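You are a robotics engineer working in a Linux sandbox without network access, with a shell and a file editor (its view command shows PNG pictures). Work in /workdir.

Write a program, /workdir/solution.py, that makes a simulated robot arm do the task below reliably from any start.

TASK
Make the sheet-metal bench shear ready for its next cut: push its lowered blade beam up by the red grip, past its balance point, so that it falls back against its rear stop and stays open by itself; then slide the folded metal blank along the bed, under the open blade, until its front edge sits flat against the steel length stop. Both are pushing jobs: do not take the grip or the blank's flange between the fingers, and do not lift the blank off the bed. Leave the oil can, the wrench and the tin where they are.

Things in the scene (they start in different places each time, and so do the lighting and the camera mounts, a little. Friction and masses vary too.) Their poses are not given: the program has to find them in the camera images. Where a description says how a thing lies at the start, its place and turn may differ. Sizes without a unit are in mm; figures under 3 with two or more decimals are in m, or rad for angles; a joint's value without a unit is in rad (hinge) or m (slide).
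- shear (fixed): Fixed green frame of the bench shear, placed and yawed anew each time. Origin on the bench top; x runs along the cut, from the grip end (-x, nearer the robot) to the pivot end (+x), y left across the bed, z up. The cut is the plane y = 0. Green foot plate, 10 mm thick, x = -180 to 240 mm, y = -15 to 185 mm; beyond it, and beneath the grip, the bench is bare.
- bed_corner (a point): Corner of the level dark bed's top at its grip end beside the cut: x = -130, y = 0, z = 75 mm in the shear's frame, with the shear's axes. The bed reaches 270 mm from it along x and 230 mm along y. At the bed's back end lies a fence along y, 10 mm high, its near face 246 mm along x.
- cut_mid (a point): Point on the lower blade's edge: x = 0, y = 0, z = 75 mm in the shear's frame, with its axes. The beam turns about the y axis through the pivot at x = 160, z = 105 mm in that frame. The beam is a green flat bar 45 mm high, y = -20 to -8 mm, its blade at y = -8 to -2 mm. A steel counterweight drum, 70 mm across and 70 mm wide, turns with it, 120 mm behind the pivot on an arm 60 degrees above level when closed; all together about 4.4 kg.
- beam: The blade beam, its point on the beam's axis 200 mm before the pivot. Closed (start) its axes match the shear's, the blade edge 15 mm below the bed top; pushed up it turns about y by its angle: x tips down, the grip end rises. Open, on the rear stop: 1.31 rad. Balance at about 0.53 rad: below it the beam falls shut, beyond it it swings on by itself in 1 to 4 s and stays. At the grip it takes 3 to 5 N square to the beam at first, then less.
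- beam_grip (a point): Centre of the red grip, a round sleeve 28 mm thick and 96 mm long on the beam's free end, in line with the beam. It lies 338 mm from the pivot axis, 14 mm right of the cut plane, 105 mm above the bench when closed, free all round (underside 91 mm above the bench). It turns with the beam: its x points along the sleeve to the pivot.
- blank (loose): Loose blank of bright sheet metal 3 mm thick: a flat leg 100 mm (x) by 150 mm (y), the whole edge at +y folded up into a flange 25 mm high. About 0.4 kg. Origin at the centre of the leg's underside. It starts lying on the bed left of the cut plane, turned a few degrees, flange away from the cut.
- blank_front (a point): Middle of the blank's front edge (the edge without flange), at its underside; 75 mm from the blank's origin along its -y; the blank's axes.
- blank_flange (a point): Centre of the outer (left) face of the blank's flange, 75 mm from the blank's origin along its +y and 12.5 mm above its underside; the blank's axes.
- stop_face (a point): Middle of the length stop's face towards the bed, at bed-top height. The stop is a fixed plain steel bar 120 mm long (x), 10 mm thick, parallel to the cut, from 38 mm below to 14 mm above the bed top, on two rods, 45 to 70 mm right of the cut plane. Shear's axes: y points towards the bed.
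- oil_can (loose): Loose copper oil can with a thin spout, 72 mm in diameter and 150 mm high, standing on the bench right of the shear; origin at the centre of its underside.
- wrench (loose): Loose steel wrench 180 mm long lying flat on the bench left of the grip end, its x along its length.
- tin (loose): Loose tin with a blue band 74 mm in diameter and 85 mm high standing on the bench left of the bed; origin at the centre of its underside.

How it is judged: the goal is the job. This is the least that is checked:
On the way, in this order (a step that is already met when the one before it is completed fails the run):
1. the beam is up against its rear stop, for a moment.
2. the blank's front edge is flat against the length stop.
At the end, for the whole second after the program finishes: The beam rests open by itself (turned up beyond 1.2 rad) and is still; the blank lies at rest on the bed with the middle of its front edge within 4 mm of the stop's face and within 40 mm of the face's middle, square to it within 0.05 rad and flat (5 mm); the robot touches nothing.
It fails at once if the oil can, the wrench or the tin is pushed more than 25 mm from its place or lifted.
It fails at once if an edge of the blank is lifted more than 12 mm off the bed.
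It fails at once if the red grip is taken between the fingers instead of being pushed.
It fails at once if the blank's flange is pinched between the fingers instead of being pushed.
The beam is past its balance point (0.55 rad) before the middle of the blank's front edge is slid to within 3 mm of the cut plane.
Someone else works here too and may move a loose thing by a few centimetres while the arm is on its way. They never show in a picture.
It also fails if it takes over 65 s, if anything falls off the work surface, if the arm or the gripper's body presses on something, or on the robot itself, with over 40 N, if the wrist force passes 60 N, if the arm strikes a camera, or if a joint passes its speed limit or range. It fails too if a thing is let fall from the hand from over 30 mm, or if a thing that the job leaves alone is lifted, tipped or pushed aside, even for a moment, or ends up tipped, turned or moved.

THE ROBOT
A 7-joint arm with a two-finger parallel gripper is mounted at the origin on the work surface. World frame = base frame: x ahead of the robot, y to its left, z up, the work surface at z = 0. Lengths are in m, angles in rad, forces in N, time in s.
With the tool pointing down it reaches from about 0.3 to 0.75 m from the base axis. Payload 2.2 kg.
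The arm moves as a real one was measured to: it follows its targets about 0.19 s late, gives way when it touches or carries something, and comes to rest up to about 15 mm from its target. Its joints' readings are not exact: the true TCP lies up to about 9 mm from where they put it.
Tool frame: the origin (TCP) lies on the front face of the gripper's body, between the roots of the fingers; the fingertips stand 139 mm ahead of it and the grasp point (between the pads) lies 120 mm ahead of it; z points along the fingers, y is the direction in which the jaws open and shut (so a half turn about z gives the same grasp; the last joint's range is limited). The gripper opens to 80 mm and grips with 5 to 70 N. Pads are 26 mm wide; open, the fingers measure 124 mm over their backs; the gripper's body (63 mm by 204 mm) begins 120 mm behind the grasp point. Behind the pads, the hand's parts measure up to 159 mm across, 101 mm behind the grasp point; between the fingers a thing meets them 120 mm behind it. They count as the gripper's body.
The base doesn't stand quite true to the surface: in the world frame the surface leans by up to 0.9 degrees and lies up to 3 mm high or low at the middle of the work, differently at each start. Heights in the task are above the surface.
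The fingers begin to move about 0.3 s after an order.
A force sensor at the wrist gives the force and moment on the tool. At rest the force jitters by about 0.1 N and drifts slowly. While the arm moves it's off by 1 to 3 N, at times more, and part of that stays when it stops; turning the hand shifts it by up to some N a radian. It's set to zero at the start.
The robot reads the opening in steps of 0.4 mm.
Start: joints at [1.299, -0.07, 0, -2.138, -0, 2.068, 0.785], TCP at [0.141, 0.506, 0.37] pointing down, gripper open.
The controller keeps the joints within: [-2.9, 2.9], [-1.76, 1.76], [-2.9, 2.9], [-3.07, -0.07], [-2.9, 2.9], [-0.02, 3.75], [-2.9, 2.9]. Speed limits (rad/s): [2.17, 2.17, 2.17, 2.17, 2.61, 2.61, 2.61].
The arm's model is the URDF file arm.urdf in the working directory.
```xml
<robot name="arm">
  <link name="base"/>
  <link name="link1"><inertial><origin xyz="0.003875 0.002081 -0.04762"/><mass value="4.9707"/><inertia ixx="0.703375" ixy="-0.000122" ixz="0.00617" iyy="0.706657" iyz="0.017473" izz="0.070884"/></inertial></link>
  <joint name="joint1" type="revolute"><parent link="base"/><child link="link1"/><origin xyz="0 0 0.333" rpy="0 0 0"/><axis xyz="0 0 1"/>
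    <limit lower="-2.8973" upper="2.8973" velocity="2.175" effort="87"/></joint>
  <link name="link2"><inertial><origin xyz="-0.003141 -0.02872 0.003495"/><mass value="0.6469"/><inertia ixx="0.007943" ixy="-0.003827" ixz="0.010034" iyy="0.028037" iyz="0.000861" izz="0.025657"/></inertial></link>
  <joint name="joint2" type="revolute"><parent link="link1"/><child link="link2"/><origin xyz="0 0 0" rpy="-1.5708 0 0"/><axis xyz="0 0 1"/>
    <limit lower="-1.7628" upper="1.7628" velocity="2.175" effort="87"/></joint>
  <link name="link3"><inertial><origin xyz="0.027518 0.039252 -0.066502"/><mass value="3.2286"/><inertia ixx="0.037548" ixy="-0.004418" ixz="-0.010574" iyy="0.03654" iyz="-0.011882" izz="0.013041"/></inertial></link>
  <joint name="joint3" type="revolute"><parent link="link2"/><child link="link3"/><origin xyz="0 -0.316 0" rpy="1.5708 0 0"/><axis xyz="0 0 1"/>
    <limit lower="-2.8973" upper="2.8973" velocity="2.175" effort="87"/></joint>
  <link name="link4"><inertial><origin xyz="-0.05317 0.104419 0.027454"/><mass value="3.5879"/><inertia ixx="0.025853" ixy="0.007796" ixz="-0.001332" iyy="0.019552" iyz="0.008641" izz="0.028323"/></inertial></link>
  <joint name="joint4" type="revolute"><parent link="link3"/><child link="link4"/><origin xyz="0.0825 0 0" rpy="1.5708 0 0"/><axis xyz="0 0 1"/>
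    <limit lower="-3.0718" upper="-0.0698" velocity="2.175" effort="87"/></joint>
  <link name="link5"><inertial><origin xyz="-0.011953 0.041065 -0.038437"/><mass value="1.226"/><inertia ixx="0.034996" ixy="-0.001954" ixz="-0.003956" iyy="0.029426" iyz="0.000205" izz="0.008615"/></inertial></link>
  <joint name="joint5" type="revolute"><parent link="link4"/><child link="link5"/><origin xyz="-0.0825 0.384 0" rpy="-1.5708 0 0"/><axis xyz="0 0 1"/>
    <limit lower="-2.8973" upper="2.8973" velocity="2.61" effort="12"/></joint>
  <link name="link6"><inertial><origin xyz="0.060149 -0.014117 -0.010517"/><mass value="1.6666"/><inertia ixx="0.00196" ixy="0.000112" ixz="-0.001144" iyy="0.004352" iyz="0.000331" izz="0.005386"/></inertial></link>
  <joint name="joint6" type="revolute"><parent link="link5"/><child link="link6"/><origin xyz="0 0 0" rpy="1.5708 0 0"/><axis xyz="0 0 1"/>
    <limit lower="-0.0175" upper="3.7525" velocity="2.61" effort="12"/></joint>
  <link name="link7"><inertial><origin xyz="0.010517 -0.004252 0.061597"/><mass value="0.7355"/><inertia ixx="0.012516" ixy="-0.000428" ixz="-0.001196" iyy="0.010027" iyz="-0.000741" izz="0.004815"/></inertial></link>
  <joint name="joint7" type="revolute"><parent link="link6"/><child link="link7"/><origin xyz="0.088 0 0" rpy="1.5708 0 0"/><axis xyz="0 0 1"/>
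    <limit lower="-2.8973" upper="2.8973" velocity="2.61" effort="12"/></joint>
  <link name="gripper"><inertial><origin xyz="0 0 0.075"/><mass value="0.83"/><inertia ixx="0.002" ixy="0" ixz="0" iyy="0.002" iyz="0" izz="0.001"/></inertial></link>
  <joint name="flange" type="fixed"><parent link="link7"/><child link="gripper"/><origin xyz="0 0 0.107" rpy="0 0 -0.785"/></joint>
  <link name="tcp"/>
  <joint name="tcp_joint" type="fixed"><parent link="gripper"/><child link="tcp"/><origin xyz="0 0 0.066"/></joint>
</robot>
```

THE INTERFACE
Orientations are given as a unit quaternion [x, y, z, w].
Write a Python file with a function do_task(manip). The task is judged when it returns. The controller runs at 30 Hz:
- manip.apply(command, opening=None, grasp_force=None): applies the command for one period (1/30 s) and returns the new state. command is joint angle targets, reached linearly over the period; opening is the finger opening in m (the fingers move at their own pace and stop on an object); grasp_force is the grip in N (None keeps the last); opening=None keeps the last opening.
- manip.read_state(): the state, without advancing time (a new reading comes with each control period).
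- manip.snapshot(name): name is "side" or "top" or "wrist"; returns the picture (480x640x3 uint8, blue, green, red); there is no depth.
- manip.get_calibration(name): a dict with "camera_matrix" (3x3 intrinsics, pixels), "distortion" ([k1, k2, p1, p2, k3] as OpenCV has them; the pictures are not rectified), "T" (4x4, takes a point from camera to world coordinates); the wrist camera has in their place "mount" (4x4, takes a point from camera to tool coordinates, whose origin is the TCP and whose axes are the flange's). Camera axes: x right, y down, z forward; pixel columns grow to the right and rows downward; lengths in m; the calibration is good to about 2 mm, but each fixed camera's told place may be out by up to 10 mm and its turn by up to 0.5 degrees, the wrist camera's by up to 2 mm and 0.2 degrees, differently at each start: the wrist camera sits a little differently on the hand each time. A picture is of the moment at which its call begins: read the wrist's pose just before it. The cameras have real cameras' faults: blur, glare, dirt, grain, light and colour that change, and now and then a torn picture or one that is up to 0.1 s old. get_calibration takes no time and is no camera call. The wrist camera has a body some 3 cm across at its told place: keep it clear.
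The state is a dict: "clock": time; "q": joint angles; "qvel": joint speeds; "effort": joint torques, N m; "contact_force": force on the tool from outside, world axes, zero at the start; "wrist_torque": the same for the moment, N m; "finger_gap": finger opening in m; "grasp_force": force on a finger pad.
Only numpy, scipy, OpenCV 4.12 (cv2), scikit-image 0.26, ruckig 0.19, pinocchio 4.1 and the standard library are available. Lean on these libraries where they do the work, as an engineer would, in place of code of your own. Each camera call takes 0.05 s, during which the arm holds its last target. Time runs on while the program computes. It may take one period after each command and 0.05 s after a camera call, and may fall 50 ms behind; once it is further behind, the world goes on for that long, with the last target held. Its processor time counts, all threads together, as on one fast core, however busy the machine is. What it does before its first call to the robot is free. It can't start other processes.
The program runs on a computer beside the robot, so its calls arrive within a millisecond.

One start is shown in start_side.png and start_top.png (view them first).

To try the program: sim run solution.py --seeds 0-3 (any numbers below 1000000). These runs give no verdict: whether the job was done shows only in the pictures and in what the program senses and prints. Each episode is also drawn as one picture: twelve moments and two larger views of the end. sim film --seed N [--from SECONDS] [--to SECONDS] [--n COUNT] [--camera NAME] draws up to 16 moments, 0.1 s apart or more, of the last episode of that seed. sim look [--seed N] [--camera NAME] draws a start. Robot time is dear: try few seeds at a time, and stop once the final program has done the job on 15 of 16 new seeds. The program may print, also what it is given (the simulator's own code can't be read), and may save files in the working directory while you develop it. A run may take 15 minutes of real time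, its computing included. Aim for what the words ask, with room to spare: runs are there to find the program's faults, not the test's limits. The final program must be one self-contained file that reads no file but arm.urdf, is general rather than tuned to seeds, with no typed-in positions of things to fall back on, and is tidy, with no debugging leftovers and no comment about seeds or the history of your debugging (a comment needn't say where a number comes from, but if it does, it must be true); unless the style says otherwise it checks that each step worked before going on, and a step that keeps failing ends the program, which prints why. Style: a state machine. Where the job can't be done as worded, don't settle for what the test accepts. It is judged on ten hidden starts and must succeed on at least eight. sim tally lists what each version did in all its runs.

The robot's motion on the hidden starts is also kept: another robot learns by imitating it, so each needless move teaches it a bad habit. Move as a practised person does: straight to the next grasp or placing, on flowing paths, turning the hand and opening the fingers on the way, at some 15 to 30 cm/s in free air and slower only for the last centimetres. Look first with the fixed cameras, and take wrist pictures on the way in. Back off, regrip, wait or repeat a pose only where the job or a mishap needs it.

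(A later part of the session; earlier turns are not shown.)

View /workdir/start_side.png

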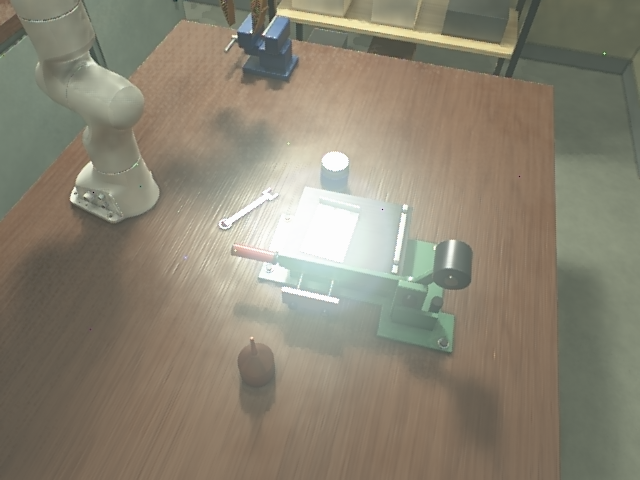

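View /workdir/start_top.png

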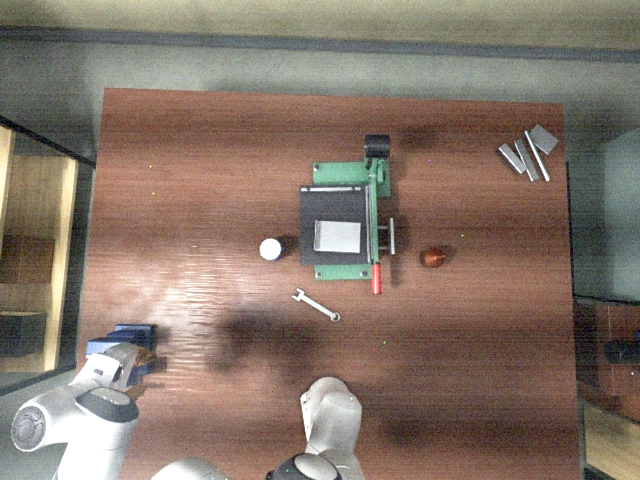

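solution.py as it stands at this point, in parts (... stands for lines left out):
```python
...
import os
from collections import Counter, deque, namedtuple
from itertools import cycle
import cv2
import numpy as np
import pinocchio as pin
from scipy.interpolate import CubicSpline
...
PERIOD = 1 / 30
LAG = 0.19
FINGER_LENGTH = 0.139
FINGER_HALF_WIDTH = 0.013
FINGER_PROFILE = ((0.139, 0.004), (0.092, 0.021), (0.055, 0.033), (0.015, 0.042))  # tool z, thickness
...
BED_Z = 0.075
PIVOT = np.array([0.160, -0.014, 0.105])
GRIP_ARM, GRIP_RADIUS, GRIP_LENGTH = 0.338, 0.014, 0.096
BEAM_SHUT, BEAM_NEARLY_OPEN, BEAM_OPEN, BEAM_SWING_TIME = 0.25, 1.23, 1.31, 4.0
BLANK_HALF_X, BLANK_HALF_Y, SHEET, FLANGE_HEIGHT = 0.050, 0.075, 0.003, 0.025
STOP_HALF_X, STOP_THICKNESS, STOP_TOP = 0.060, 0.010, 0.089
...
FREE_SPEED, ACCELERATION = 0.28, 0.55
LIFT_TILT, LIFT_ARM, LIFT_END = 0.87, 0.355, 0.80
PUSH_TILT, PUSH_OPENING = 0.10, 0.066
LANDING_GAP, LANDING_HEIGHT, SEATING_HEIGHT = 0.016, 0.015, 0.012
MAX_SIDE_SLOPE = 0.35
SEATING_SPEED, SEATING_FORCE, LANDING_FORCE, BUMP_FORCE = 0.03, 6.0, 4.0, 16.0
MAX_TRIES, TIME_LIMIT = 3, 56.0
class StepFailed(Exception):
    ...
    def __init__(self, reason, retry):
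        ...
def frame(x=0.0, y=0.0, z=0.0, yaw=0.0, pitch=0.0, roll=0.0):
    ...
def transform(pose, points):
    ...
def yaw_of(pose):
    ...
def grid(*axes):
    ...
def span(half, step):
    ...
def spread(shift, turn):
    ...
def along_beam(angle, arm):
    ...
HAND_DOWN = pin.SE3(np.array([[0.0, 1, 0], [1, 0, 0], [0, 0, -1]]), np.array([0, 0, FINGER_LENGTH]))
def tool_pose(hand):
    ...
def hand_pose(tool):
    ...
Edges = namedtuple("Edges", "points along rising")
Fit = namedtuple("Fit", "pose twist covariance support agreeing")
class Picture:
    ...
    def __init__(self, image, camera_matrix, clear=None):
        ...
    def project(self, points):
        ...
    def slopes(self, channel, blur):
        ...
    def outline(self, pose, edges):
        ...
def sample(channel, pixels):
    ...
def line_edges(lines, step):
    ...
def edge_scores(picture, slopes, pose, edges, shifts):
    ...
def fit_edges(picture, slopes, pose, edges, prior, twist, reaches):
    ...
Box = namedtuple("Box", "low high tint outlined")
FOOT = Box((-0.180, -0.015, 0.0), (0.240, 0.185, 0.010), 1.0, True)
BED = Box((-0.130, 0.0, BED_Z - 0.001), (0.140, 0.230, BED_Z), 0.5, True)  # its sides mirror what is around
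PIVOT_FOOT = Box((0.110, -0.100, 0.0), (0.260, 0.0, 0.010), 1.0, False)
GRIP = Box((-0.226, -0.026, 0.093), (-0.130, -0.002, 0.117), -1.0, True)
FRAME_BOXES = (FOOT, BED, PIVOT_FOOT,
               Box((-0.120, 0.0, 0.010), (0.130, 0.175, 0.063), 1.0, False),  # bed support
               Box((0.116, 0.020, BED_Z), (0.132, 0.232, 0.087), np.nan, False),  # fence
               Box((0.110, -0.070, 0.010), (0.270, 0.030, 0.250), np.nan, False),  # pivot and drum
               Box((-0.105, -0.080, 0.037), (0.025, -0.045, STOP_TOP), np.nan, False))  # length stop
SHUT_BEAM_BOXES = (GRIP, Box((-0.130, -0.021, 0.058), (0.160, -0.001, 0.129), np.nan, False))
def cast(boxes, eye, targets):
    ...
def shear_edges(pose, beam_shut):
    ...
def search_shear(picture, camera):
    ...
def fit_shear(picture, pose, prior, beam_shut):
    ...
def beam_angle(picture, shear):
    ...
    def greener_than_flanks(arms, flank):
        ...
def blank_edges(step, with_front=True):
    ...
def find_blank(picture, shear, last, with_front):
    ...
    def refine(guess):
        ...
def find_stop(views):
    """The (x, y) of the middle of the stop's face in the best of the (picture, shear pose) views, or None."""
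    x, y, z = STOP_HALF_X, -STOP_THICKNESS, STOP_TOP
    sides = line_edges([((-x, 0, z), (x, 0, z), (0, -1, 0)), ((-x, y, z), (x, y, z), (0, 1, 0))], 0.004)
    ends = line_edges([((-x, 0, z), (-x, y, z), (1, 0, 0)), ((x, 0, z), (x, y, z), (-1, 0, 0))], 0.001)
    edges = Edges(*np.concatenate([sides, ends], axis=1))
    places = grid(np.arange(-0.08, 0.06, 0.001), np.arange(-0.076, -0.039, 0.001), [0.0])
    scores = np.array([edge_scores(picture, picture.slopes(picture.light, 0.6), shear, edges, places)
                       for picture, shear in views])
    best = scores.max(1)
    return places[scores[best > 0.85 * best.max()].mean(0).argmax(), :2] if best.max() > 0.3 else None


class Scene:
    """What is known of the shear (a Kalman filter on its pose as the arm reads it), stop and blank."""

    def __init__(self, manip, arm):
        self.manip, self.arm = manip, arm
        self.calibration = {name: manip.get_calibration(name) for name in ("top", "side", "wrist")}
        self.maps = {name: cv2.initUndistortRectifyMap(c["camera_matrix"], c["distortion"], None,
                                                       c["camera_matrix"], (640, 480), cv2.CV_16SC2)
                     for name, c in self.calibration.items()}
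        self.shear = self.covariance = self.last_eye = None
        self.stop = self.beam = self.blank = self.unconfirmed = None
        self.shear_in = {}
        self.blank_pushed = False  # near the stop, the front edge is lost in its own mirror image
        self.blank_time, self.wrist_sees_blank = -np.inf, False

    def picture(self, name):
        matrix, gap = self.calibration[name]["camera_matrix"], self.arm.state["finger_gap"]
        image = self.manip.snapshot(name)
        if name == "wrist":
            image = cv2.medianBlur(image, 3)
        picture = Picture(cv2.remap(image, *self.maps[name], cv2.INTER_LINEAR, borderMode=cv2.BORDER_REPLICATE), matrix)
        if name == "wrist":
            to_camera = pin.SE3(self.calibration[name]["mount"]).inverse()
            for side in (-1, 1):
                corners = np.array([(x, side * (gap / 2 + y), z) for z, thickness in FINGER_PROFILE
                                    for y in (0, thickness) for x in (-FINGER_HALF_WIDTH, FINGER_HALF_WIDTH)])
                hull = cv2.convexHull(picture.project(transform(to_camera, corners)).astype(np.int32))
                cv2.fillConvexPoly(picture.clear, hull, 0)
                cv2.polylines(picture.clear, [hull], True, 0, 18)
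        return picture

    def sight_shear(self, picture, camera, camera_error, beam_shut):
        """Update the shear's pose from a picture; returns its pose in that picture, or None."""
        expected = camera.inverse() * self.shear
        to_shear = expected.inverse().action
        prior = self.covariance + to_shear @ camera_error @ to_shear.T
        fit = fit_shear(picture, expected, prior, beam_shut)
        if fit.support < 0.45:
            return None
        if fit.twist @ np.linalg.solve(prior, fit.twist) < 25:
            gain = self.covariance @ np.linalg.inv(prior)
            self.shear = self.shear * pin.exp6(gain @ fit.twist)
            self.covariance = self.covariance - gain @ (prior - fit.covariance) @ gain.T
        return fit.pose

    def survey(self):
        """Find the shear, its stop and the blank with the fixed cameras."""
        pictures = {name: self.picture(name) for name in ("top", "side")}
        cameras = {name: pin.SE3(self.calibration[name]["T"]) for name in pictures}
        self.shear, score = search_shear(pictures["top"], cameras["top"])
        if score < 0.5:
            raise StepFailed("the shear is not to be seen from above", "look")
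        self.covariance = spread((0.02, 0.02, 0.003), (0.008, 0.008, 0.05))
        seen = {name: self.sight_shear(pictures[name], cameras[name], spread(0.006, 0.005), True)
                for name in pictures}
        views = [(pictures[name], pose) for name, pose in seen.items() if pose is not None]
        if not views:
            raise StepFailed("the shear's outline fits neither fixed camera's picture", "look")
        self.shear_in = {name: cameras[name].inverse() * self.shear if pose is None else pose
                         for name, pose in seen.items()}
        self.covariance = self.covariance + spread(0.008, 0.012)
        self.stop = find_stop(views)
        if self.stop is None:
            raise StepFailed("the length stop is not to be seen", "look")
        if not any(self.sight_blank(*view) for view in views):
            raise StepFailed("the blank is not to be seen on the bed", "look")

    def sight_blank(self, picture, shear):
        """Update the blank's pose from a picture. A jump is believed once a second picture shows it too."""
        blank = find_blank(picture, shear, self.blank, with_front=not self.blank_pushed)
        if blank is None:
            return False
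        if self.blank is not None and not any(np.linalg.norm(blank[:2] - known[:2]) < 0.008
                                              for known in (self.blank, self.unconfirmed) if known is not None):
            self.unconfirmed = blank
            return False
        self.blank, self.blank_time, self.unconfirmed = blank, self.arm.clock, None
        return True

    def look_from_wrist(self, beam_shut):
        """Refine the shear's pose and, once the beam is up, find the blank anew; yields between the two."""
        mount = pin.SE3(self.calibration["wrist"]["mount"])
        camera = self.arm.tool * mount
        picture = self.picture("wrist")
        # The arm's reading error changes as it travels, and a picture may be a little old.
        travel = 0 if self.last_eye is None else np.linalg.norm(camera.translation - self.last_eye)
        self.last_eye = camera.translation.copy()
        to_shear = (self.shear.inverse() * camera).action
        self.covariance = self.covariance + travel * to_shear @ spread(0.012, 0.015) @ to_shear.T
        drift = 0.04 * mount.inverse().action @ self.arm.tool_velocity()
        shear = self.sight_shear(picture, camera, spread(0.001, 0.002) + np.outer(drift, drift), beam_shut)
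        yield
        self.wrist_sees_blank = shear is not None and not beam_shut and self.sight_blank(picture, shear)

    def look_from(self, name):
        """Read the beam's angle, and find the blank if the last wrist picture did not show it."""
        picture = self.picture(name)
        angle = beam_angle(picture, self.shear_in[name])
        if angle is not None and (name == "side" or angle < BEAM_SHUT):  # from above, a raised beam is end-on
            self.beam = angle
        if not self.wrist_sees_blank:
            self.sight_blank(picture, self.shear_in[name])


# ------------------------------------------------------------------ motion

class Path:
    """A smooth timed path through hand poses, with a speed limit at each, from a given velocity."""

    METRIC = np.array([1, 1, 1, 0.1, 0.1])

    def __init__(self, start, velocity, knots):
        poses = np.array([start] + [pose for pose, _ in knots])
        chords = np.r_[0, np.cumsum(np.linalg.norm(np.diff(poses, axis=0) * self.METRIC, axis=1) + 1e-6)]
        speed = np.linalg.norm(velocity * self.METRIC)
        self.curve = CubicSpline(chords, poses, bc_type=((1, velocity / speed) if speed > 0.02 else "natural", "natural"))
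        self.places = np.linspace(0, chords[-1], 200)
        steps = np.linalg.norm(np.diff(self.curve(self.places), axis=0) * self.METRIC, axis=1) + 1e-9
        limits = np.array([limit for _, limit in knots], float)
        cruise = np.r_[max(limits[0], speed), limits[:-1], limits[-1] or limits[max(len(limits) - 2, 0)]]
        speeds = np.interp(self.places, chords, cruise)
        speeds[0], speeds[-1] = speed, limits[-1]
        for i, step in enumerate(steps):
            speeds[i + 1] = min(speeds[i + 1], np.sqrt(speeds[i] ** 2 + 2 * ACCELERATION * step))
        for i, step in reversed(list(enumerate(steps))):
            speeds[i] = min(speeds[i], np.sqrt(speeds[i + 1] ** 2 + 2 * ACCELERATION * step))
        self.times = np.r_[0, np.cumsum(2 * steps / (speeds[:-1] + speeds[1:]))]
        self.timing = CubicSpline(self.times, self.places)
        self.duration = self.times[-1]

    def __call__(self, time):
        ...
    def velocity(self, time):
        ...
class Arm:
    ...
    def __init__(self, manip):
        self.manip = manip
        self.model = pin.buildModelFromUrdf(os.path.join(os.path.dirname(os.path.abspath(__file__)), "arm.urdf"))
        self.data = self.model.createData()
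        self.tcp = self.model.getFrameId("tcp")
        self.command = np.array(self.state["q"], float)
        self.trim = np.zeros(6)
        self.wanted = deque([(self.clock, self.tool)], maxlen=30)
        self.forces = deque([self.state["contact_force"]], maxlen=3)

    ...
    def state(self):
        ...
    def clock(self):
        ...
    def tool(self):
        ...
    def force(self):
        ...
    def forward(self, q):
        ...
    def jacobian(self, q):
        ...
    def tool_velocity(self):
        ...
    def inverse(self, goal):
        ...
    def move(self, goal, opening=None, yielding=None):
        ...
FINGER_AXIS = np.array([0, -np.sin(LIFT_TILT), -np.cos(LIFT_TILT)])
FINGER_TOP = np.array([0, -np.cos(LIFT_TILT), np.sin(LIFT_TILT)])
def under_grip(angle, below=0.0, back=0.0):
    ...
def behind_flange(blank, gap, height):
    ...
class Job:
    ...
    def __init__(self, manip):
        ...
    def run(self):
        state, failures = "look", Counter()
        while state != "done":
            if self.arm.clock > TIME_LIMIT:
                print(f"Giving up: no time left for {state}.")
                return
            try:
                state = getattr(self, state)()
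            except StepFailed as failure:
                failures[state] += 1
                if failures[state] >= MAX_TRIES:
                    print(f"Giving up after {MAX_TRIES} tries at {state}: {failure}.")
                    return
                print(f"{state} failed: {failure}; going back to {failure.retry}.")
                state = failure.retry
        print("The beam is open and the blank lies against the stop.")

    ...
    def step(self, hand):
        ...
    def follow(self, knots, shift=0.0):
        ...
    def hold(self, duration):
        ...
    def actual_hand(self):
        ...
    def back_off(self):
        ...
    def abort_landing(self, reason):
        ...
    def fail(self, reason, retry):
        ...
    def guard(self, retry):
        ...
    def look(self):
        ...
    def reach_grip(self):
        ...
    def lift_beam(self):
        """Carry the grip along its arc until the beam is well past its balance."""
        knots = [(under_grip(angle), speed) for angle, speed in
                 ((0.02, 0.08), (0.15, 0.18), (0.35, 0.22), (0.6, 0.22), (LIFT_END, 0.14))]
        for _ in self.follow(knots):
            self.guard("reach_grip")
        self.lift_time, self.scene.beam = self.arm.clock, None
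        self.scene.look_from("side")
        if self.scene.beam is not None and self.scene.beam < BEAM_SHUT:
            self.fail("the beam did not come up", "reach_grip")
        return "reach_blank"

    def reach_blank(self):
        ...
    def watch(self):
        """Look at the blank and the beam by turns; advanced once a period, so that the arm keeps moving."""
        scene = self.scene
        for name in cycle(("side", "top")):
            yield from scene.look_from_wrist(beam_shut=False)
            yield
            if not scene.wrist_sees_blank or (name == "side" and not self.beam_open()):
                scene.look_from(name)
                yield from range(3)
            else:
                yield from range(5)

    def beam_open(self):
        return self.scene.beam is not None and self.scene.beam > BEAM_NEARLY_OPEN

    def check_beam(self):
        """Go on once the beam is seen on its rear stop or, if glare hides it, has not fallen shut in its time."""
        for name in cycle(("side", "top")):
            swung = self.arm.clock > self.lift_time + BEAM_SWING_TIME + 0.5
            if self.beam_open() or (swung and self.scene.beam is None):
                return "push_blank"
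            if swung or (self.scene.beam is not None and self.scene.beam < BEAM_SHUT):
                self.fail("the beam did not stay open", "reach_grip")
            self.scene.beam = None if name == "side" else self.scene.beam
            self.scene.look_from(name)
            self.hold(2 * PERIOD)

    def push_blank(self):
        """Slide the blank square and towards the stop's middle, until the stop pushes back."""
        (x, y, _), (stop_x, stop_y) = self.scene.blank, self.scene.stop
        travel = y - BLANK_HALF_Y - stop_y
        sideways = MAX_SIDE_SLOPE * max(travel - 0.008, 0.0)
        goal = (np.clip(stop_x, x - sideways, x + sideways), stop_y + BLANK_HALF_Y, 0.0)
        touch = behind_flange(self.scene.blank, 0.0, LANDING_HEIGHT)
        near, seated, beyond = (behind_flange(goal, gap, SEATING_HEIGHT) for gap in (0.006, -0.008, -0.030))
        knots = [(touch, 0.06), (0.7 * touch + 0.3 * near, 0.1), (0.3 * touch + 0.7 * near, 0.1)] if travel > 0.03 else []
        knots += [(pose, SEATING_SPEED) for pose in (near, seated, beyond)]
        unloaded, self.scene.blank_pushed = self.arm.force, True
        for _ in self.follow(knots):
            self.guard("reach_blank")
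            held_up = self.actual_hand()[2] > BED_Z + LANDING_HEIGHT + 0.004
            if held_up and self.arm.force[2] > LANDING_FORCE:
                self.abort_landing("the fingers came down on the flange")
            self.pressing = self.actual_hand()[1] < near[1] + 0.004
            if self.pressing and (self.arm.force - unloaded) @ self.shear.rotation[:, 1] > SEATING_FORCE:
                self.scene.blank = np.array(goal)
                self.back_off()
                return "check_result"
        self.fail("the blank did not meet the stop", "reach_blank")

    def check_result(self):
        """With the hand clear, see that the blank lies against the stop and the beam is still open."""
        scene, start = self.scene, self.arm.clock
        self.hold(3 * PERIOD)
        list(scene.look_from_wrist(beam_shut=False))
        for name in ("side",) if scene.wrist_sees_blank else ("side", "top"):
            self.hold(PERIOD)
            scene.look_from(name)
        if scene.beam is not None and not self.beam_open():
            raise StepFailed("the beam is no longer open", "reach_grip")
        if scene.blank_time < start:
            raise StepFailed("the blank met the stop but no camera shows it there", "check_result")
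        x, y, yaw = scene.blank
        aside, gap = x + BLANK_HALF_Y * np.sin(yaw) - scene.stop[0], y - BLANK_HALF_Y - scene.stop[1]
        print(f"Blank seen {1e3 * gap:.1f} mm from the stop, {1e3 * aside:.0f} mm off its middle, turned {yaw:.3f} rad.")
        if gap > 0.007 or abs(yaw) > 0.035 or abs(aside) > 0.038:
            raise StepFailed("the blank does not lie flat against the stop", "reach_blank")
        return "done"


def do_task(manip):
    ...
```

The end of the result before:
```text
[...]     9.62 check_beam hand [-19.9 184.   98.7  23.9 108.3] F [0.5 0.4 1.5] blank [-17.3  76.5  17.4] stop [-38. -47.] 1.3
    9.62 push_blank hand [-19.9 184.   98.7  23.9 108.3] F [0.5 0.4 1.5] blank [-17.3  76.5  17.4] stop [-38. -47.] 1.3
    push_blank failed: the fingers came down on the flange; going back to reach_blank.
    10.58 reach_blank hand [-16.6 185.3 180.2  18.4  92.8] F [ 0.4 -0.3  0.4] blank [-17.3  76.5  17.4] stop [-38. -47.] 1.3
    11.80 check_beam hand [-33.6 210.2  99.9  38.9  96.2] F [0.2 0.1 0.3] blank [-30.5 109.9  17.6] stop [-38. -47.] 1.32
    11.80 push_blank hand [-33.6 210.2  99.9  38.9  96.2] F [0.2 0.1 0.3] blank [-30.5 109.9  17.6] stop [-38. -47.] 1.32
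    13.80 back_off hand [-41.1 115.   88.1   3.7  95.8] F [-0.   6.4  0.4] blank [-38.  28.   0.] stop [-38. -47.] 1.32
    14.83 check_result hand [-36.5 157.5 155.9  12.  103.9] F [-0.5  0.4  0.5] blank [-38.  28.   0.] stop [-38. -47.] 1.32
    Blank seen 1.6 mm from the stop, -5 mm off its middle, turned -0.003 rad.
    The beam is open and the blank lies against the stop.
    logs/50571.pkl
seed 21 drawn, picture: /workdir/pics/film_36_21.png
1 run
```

```bash
cd /workdir; python - <<'E'
s=open('solution.py').read()
def rep(a,b):
    global s
    assert s.count(a)==1,a
    s=s.replace(a,b)
rep("import os\n","")
rep('os.path.join(os.path.dirname(os.path.abspath(__file__)), "arm.urdf")','"arm.urdf"')
rep('''        if angle is not None and (name == "side" or angle < BEAM_SHUT):  # from above, a raised beam is end-on
''','''        if name == "side" or (angle is not None and angle < BEAM_SHUT):  # from above, a raised beam is end-on
''')
rep('''    def beam_open(self):
        return self.scene.beam is not None and self.scene.beam > BEAM_NEARLY_OPEN

''','')
rep('''    def picture(self, name):
''','''    @property
    def beam_seen_open(self):
        return self.beam is not None and self.beam > BEAM_NEARLY_OPEN

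    @property
    def beam_seen_shut(self):
        return self.beam is not None and self.beam < BEAM_SHUT

    def picture(self, name):
''')
rep("self.lift_time, self.scene.beam = self.arm.clock, None","self.lift_time = self.arm.clock")
rep("        if self.scene.beam is not None and self.scene.beam < BEAM_SHUT:\n","        if self.scene.beam_seen_shut:\n")
rep('(name == "side" and not self.beam_open())','(name == "side" and not scene.beam_seen_open)')
rep("if self.beam_open() or (swung","if self.scene.beam_seen_open or (swung")
rep("if swung or (self.scene.beam is not None and self.scene.beam < BEAM_SHUT):","if swung or self.scene.beam_seen_shut:")
rep('''            self.scene.beam = None if name == "side" else self.scene.beam\n''','')
rep("if scene.beam is not None and not self.beam_open():","if scene.beam_seen_shut:")
rep('''            yield
            if not scene.wrist_sees_blank or (name == "side" and not scene.beam_seen_open):
                scene.look_from(name)
                yield from range(3)
            else:
                yield from range(5)
''','''            yield
            look_again = not scene.wrist_sees_blank or (name == "side" and not scene.beam_seen_open)
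            if look_again:
                scene.look_from(name)
            for _ in range(3 if look_again else 5):
                yield
''')
rep('''        self.curve = CubicSpline(chords, poses, bc_type=((1, velocity / speed) if speed > 0.02 else "natural", "natural"))
''','''        setting_out = (1, velocity / speed) if speed > 0.02 else "natural"
        self.curve = CubicSpline(chords, poses, bc_type=(setting_out, "natural"))
''')
rep('''        cruise = np.r_[max(limits[0], speed), limits[:-1], limits[-1] or limits[max(len(limits) - 2, 0)]]
''','''        cruise = np.r_[max(limits[0], speed), limits[:-1], limits[-1] or limits[-2]]
''')
rep('''"""A smooth timed path through hand poses, with a speed limit at each, from a given velocity."""''','''"""A smooth timed path from a pose and velocity through (pose, speed) knots; a last speed of 0 stops."""''')
rep('''        print(f"Blank seen {1e3 * gap:.1f} mm from the stop, {1e3 * aside:.0f} mm off its middle, turned {yaw:.3f} rad.")
        if gap > 0.007 or abs(yaw) > 0.035 or abs(aside) > 0.038:
            raise StepFailed("the blank does not lie flat against the stop", "reach_blank")
''','''        place = f"{1e3 * gap:.1f} mm from the stop, {1e3 * aside:.0f} mm off its middle, turned {yaw:.3f} rad"
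        if gap > 0.007 or abs(yaw) > 0.035 or abs(aside) > 0.038:
            raise StepFailed(f"the blank is seen {place}", "reach_blank")
        print(f"Done: the beam is {'seen open' if scene.beam_seen_open else 'not seen shut'}; "
              f"the blank met the stop and is seen {place}.")
''')
rep('''        print("The beam is open and the blank lies against the stop.")\n''','')
rep('''        knots = [(touch, 0.06), (0.7 * touch + 0.3 * near, 0.1), (0.3 * touch + 0.7 * near, 0.1)] if travel > 0.03 else []
        knots += [(pose, SEATING_SPEED) for pose in (near, seated, beyond)]
''','''        knots = [(pose, SEATING_SPEED) for pose in (near, seated, beyond)]
        if travel > 0.03:
            knots = [(touch, 0.06), (0.7 * touch + 0.3 * near, 0.1), (0.3 * touch + 0.7 * near, 0.1)] + knots
''')
open('solution.py','w').write(s)
E
awk 'length>120{print FILENAME": "FNR}' solution.py; sed -n '/^class Scene/,$p' solution.py
```

```text
class Scene:
    """What is known of the shear (a Kalman filter on its pose as the arm reads it), stop and blank."""

    def __init__(self, manip, arm):
        self.manip, self.arm = manip, arm
        self.calibration = {name: manip.get_calibration(name) for name in ("top", "side", "wrist")}
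        self.maps = {name: cv2.initUndistortRectifyMap(c["camera_matrix"], c["distortion"], None,
                                                       c["camera_matrix"], (640, 480), cv2.CV_16SC2)
                     for name, c in self.calibration.items()}
        self.shear = self.covariance = self.last_eye = None
        self.stop = self.beam = self.blank = self.unconfirmed = None
        self.shear_in = {}
        self.blank_pushed = False  # near the stop, the front edge is lost in its own mirror image
        self.blank_time, self.wrist_sees_blank = -np.inf, False

    @property
    def beam_seen_open(self):
        return self.beam is not None and self.beam > BEAM_NEARLY_OPEN

    @property
    def beam_seen_shut(self):
        return self.beam is not None and self.beam < BEAM_SHUT

    def picture(self, name):
        matrix, gap = self.calibration[name]["camera_matrix"], self.arm.state["finger_gap"]
        image = self.manip.snapshot(name)
        if name == "wrist":
            image = cv2.medianBlur(image, 3)
        picture = Picture(cv2.remap(image, *self.maps[name], cv2.INTER_LINEAR, borderMode=cv2.BORDER_REPLICATE), matrix)
        if name == "wrist":
            to_camera = pin.SE3(self.calibration[name]["mount"]).inverse()
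            for side in (-1, 1):
                corners = np.array([(x, side * (gap / 2 + y), z) for z, thickness in FINGER_PROFILE
                                    for y in (0, thickness) for x in (-FINGER_HALF_WIDTH, FINGER_HALF_WIDTH)])
                hull = cv2.convexHull(picture.project(transform(to_camera, corners)).astype(np.int32))
                cv2.fillConvexPoly(picture.clear, hull, 0)
                cv2.polylines(picture.clear, [hull], True, 0, 18)
        return picture

    def sight_shear(self, picture, camera, camera_error, beam_shut):
        """Update the shear's pose from a picture; returns its pose in that picture, or None."""
        expected = camera.inverse() * self.shear
        to_shear = expected.inverse().action
        prior = self.covariance + to_shear @ camera_error @ to_shear.T
        fit = fit_shear(picture, expected, prior, beam_shut)
        if fit.support < 0.45:
            return None
        if fit.twist @ np.linalg.solve(prior, fit.twist) < 25:
            gain = self.covariance @ np.linalg.inv(prior)
            self.shear = self.shear * pin.exp6(gain @ fit.twist)
            self.covariance = self.covariance - gain @ (prior - fit.covariance) @ gain.T
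        return fit.pose

    def survey(self):
        """Find the shear, its stop and the blank with the fixed cameras."""
        pictures = {name: self.picture(name) for name in ("top", "side")}
        cameras = {name: pin.SE3(self.calibration[name]["T"]) for name in pictures}
        self.shear, score = search_shear(pictures["top"], cameras["top"])
        if score < 0.5:
            raise StepFailed("the shear is not to be seen from above", "look")
        self.covariance = spread((0.02, 0.02, 0.003), (0.008, 0.008, 0.05))
        seen = {name: self.sight_shear(pictures[name], cameras[name], spread(0.006, 0.005), True)
                for name in pictures}
        views = [(pictures[name], pose) for name, pose in seen.items() if pose is not None]
        if not views:
            raise StepFailed("the shear's outline fits neither fixed camera's picture", "look")
        self.shear_in = {name: cameras[name].inverse() * self.shear if pose is None else pose
                         for name, pose in seen.items()}
        self.covariance = self.covariance + spread(0.008, 0.012)
        self.stop = find_stop(views)
        if self.stop is None:
            raise StepFailed("the length stop is not to be seen", "look")
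        if not any(self.sight_blank(*view) for view in views):
            raise StepFailed("the blank is not to be seen on the bed", "look")

    def sight_blank(self, picture, shear):
        """Update the blank's pose from a picture. A jump is believed once a second picture shows it too."""
        blank = find_blank(picture, shear, self.blank, with_front=not self.blank_pushed)
        if blank is None:
            return False
        if self.blank is not None and not any(np.linalg.norm(blank[:2] - known[:2]) < 0.008
                                              for known in (self.blank, self.unconfirmed) if known is not None):
            self.unconfirmed = blank
            return False
        self.blank, self.blank_time, self.unconfirmed = blank, self.arm.clock, None
        return True

    def look_from_wrist(self, beam_shut):
        """Refine the shear's pose and, once the beam is up, find the blank anew; yields between the two."""
        mount = pin.SE3(self.calibration["wrist"]["mount"])
        camera = self.arm.tool * mount
        picture = self.picture("wrist")
        # The arm's reading error changes as it travels, and a picture may be a little old.
        travel = 0 if self.last_eye is None else np.linalg.norm(camera.translation - self.last_eye)
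        self.last_eye = camera.translation.copy()
        to_shear = (self.shear.inverse() * camera).action
        self.covariance = self.covariance + travel * to_shear @ spread(0.012, 0.015) @ to_shear.T
        drift = 0.04 * mount.inverse().action @ self.arm.tool_velocity()
        shear = self.sight_shear(picture, camera, spread(0.001, 0.002) + np.outer(drift, drift), beam_shut)
        yield
        self.wrist_sees_blank = shear is not None and not beam_shut and self.sight_blank(picture, shear)

    def look_from(self, name):
        """Read the beam's angle, and find the blank if the last wrist picture did not show it."""
        picture = self.picture(name)
        angle = beam_angle(picture, self.shear_in[name])
        if name == "side" or (angle is not None and angle < BEAM_SHUT):  # from above, a raised beam is end-on
            self.beam = angle
        if not self.wrist_sees_blank:
            self.sight_blank(picture, self.shear_in[name])


# ------------------------------------------------------------------ motion

class Path:
    """A smooth timed path from a pose and velocity through (pose, speed) knots; a last speed of 0 stops."""

    METRIC = np.array([1, 1, 1, 0.1, 0.1])

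    def __init__(self, start, velocity, knots):
        poses = np.array([start] + [pose for pose, _ in knots])
        chords = np.r_[0, np.cumsum(np.linalg.norm(np.diff(poses, axis=0) * self.METRIC, axis=1) + 1e-6)]
        speed = np.linalg.norm(velocity * self.METRIC)
        setting_out = (1, velocity / speed) if speed > 0.02 else "natural"
        self.curve = CubicSpline(chords, poses, bc_type=(setting_out, "natural"))
        self.places = np.linspace(0, chords[-1], 200)
        steps = np.linalg.norm(np.diff(self.curve(self.places), axis=0) * self.METRIC, axis=1) + 1e-9
        limits = np.array([limit for _, limit in knots], float)
        cruise = np.r_[max(limits[0], speed), limits[:-1], limits[-1] or limits[-2]]
        speeds = np.interp(self.places, chords, cruise)
        speeds[0], speeds[-1] = speed, limits[-1]
        for i, step in enumerate(steps):
            speeds[i + 1] = min(speeds[i + 1], np.sqrt(speeds[i] ** 2 + 2 * ACCELERATION * step))
        for i, step in reversed(list(enumerate(steps))):
            speeds[i] = min(speeds[i], np.sqrt(speeds[i + 1] ** 2 + 2 * ACCELERATION * step))
        self.times = np.r_[0, np.cumsum(2 * steps / (speeds[:-1] + speeds[1:]))]
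        self.timing = CubicSpline(self.times, self.places)
        self.duration = self.times[-1]

    def __call__(self, time):
        return self.curve(self.timing(min(time, self.duration)))

    def velocity(self, time):
        time = min(time, self.duration)
        return self.curve(self.timing(time), 1) * self.timing(time, 1)


class Arm:
    """Follows TCP poses, trimming out the offset that the soft arm keeps from its targets."""

    def __init__(self, manip):
        self.manip = manip
        self.model = pin.buildModelFromUrdf("arm.urdf")
        self.data = self.model.createData()
        self.tcp = self.model.getFrameId("tcp")
        self.command = np.array(self.state["q"], float)
        self.trim = np.zeros(6)
        self.wanted = deque([(self.clock, self.tool)], maxlen=30)
        self.forces = deque([self.state["contact_force"]], maxlen=3)

    @property
    def state(self):
        return self.manip.read_state()

    @property
    def clock(self):
        return self.state["clock"]

    @property
    def tool(self):
        return self.forward(self.state["q"])

    @property
    def force(self):
        return np.mean(self.forces, 0)

    def forward(self, q):
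        pin.framesForwardKinematics(self.model, self.data, q)
        return self.data.oMf[self.tcp].copy()

    def jacobian(self, q):
        return pin.computeFrameJacobian(self.model, self.data, q, self.tcp, pin.LOCAL)

    def tool_velocity(self):
        state = self.state
        return self.jacobian(state["q"]) @ state["qvel"]

    def inverse(self, goal):
        """Joint targets for a TCP pose, close to the last ones and with the elbow up."""
        q = self.command.copy()
        for _ in range(3):
            jacobian = self.jacobian(q)
            solver = jacobian.T @ np.linalg.inv(jacobian @ jacobian.T + 1e-4 * np.eye(6))
            posture = np.zeros(7)
            posture[2] = -0.03 * q[2]
            q += posture + solver @ (pin.log6(self.forward(q).actInv(goal)).vector - jacobian @ posture)
        q = np.clip(q, self.model.lowerPositionLimit + 0.03, self.model.upperPositionLimit - 0.03)
        step = q - self.command
        return self.command + step / max(1.0, np.max(np.abs(step) / (0.9 * PERIOD * self.model.velocityLimit)))

    def move(self, goal, opening=None, yielding=None):
        """One control period towards `goal`. Nothing is trimmed out along the direction `yielding`."""
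        then = self.clock - LAG
        times = [time for time, _ in self.wanted]
        index = np.interp(then, times, np.arange(len(times)))
        due = pin.SE3.Interpolate(self.wanted[int(index)][1], self.wanted[int(np.ceil(index))][1], index % 1)
        tool = self.tool
        error = np.r_[due.translation - tool.translation, pin.log3(due.rotation @ tool.rotation.T)]
        if yielding is not None:
            error[:3] -= yielding * (yielding @ error[:3])
        limit = np.repeat([0.015, 0.07], 3)
        self.trim = np.clip(self.trim + 2.2 * PERIOD * error, -limit, limit)
        self.command = self.inverse(pin.SE3(pin.exp3(self.trim[3:]) @ goal.rotation, goal.translation + self.trim[:3]))
        state = self.manip.apply(self.command, opening, 10.0)
        self.wanted.append((state["clock"], goal))
        self.forces.append(state["contact_force"])


# ------------------------------------------------------------------ the job

FINGER_AXIS = np.array([0, -np.sin(LIFT_TILT), -np.cos(LIFT_TILT)])
FINGER_TOP = np.array([0, -np.cos(LIFT_TILT), np.sin(LIFT_TILT)])


def under_grip(angle, below=0.0, back=0.0):
    """Hand pose with the grip lying on the slanted fingers, or `below` and `back` from there."""
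    tips = (along_beam(angle, LIFT_ARM) - (GRIP_RADIUS + FINGER_HALF_WIDTH + below) * FINGER_TOP
            + (0.04 - back) * FINGER_AXIS)
    return np.r_[tips, 0.0, LIFT_TILT]


def behind_flange(blank, gap, height):
    """Hand pose with both fingertips `gap` behind the flange of a blank at (x, y, yaw)."""
    x, y, yaw = blank
    reach = BLANK_HALF_Y + FINGER_HALF_WIDTH + gap
    return np.array([x - reach * np.sin(yaw), y + reach * np.cos(yaw), BED_Z + height, yaw, PUSH_TILT])


class Job:
    """The state machine: each state is a method that returns the name of the next."""

    def __init__(self, manip):
        self.arm = Arm(manip)
        self.scene = Scene(manip, self.arm)
        self.shear = self.shear_lead = None  # the scene's estimate, smoothed in two stages
        self.hand, self.velocity = None, np.zeros(5)
        self.opening, self.pressing = None, False
        self.lift_time = None

    def run(self):
        state, failures = "look", Counter()
        while state != "done":
            if self.arm.clock > TIME_LIMIT:
                print(f"Giving up: no time left for {state}.")
                return
            try:
                state = getattr(self, state)()
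            except StepFailed as failure:
                failures[state] += 1
                if failures[state] >= MAX_TRIES:
                    print(f"Giving up after {MAX_TRIES} tries at {state}: {failure}.")
                    return
                print(f"{state} failed: {failure}; going back to {failure.retry}.")
                state = failure.retry

    # -------------------------------------------------------------- moving

    def step(self, hand):
        """One control period towards a hand pose."""
        self.shear_lead = pin.SE3.Interpolate(self.shear_lead, self.scene.shear, 0.2)
        self.shear = pin.SE3.Interpolate(self.shear, self.shear_lead, 0.2)
        self.hand = hand
        self.arm.move(self.shear * tool_pose(hand), self.opening, self.shear.rotation[:, 1] if self.pressing else None)

    def follow(self, knots, shift=0.0):
        """Move through (pose, speed) knots, yielding the time still to go after each period.

        The array `shift` is added to the path and may be changed on the way.
        """
        path, start = Path(self.hand, self.velocity, knots), self.arm.clock
        time = 0.0
        while time < path.duration:
            time = self.arm.clock + PERIOD - start
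            self.velocity = path.velocity(time)
            self.step(path(time) + shift)
            yield max(path.duration - time, 0.0)

    def hold(self, duration):
        self.velocity = np.zeros(5)
        for _ in range(round(duration / PERIOD)):
            self.step(self.hand)

    def actual_hand(self):
        return hand_pose(self.scene.shear.inverse() * self.arm.tool)

    def back_off(self):
        """Draw the hand back along the bed and then up, clear of the blank or the grip."""
        self.velocity = np.zeros(5)
        here = np.r_[self.hand[0], max(self.hand[1], self.actual_hand()[1]), self.hand[2:]]
        for _ in self.follow([(here + [0, 0.016, 0.006, 0, 0], 0.15), (here + [0, 0.045, 0.075, 0, 0], 0)]):
            self.pressing = self.pressing and self.hand[1] < here[1] + 0.016
        self.pressing = False

    def abort_landing(self, reason):
        """Go straight up, as the fingers may be on the flange or on the wrong side of it."""
        self.velocity, self.pressing = np.zeros(5), False
        for _ in self.follow([(self.hand + [0, 0, 0.04, 0, 0], 0.2), (self.hand + [0, 0.01, 0.1, 0, 0], 0)]):
            pass
        raise StepFailed(reason, "reach_blank")

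    def fail(self, reason, retry):
        self.back_off()
        raise StepFailed(reason, retry)

    def guard(self, retry):
        if np.linalg.norm(self.arm.force) > BUMP_FORCE:
            self.fail("the hand ran into something", retry)

    # -------------------------------------------------------------- states

    def look(self):
        self.scene.survey()
        self.shear = self.shear_lead = self.scene.shear
        self.hand = self.actual_hand()
        return "reach_grip"

    def reach_grip(self):
        """Shut the fingers and slant them in under the grip, looking with the wrist camera on the way."""
        self.opening = 0.0
        knots = [(under_grip(0, 0.02, 0.15), FREE_SPEED), (under_grip(0, 0.02, 0.08), 0.18), (under_grip(0, 0.017), 0)]
        looks = [1.9, 1.4, 0.9]
        for left in self.follow(knots):
            self.guard("reach_grip")
            if looks and left < looks[0]:
                looks.pop(0)
                list(self.scene.look_from_wrist(beam_shut=True))
        if self.arm.state["finger_gap"] > 0.005:
            self.fail("the fingers did not shut", "reach_grip")
        return "lift_beam"

    def lift_beam(self):
        """Carry the grip along its arc until the beam is well past its balance."""
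        knots = [(under_grip(angle), speed) for angle, speed in
                 ((0.02, 0.08), (0.15, 0.18), (0.35, 0.22), (0.6, 0.22), (LIFT_END, 0.14))]
        for _ in self.follow(knots):
            self.guard("reach_grip")
        self.lift_time = self.arm.clock
        self.scene.look_from("side")
        if self.scene.beam_seen_shut:
            self.fail("the beam did not come up", "reach_grip")
        return "reach_blank"

    def reach_blank(self):
        """Open the fingers and set them down behind the flange, following the blank if it is moved."""
        scene = self.scene
        landing = behind_flange(scene.blank, LANDING_GAP, LANDING_HEIGHT)
        knots = [(landing + [0, -0.008, 0.075, 0, 0.03], 0.16), (landing + [0, 0.003, 0.03, 0, 0], 0.08), (landing, 0)]
        if self.hand[2] > landing[2] + 0.15:
            knots.insert(0, ((self.hand + knots[0][0]) / 2 + [0, 0.01, 0.035, 0, 0], FREE_SPEED))
        shift, rate = np.zeros(5), np.zeros(5)
        watching = self.watch()
        for left in self.follow(knots, shift):
            self.guard("reach_blank")
            if self.hand[1] > 0.0:
                self.opening = PUSH_OPENING
            if left < 1.55:
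                next(watching)
            missing = behind_flange(scene.blank, LANDING_GAP, LANDING_HEIGHT) - landing - shift
            if left < 0.5 and np.linalg.norm(missing[:2]) > 0.012:
                self.abort_landing("the blank was moved at the last moment")
            rate += (64 * missing - 16 * rate) * PERIOD
            shift += rate * PERIOD
        return "check_beam"

    def watch(self):
        """Look at the blank and the beam by turns; advanced once a period, so that the arm keeps moving."""
        scene = self.scene
        for name in cycle(("side", "top")):
            yield from scene.look_from_wrist(beam_shut=False)
            yield
            look_again = not scene.wrist_sees_blank or (name == "side" and not scene.beam_seen_open)
            if look_again:
                scene.look_from(name)
            for _ in range(3 if look_again else 5):
                yield

    def check_beam(self):
        """Go on once the beam is seen on its rear stop or, if glare hides it, has not fallen shut in its time."""
        for name in cycle(("side", "top")):
            swung = self.arm.clock > self.lift_time + BEAM_SWING_TIME + 0.5
            if self.scene.beam_seen_open or (swung and self.scene.beam is None):
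                return "push_blank"
            if swung or self.scene.beam_seen_shut:
                self.fail("the beam did not stay open", "reach_grip")
            self.scene.look_from(name)
            self.hold(2 * PERIOD)

    def push_blank(self):
        """Slide the blank square and towards the stop's middle, until the stop pushes back."""
        (x, y, _), (stop_x, stop_y) = self.scene.blank, self.scene.stop
        travel = y - BLANK_HALF_Y - stop_y
        sideways = MAX_SIDE_SLOPE * max(travel - 0.008, 0.0)
        goal = (np.clip(stop_x, x - sideways, x + sideways), stop_y + BLANK_HALF_Y, 0.0)
        touch = behind_flange(self.scene.blank, 0.0, LANDING_HEIGHT)
        near, seated, beyond = (behind_flange(goal, gap, SEATING_HEIGHT) for gap in (0.006, -0.008, -0.030))
        knots = [(pose, SEATING_SPEED) for pose in (near, seated, beyond)]
        if travel > 0.03:
            knots = [(touch, 0.06), (0.7 * touch + 0.3 * near, 0.1), (0.3 * touch + 0.7 * near, 0.1)] + knots
        unloaded, self.scene.blank_pushed = self.arm.force, True
        for _ in self.follow(knots):
            self.guard("reach_blank")
            held_up = self.actual_hand()[2] > BED_Z + LANDING_HEIGHT + 0.004
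            if held_up and self.arm.force[2] > LANDING_FORCE:
                self.abort_landing("the fingers came down on the flange")
            self.pressing = self.actual_hand()[1] < near[1] + 0.004
            if self.pressing and (self.arm.force - unloaded) @ self.shear.rotation[:, 1] > SEATING_FORCE:
                self.scene.blank = np.array(goal)
                self.back_off()
                return "check_result"
        self.fail("the blank did not meet the stop", "reach_blank")

    def check_result(self):
        """With the hand clear, see that the blank lies against the stop and the beam is still open."""
        scene, start = self.scene, self.arm.clock
        self.hold(3 * PERIOD)
        list(scene.look_from_wrist(beam_shut=False))
        for name in ("side",) if scene.wrist_sees_blank else ("side", "top"):
            self.hold(PERIOD)
            scene.look_from(name)
        if scene.beam_seen_shut:
            raise StepFailed("the beam is no longer open", "reach_grip")
        if scene.blank_time < start:
            raise StepFailed("the blank met the stop but no camera shows it there", "check_result")
        x, y, yaw = scene.blank
        aside, gap = x + BLANK_HALF_Y * np.sin(yaw) - scene.stop[0], y - BLANK_HALF_Y - scene.stop[1]
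        place = f"{1e3 * gap:.1f} mm from the stop, {1e3 * aside:.0f} mm off its middle, turned {yaw:.3f} rad"
        if gap > 0.007 or abs(yaw) > 0.035 or abs(aside) > 0.038:
            raise StepFailed(f"the blank is seen {place}", "reach_blank")
        print(f"Done: the beam is {'seen open' if scene.beam_seen_open else 'not seen shut'}; "
              f"the blank met the stop and is seen {place}.")
        return "done"


def do_task(manip):
    Job(manip).run()
```

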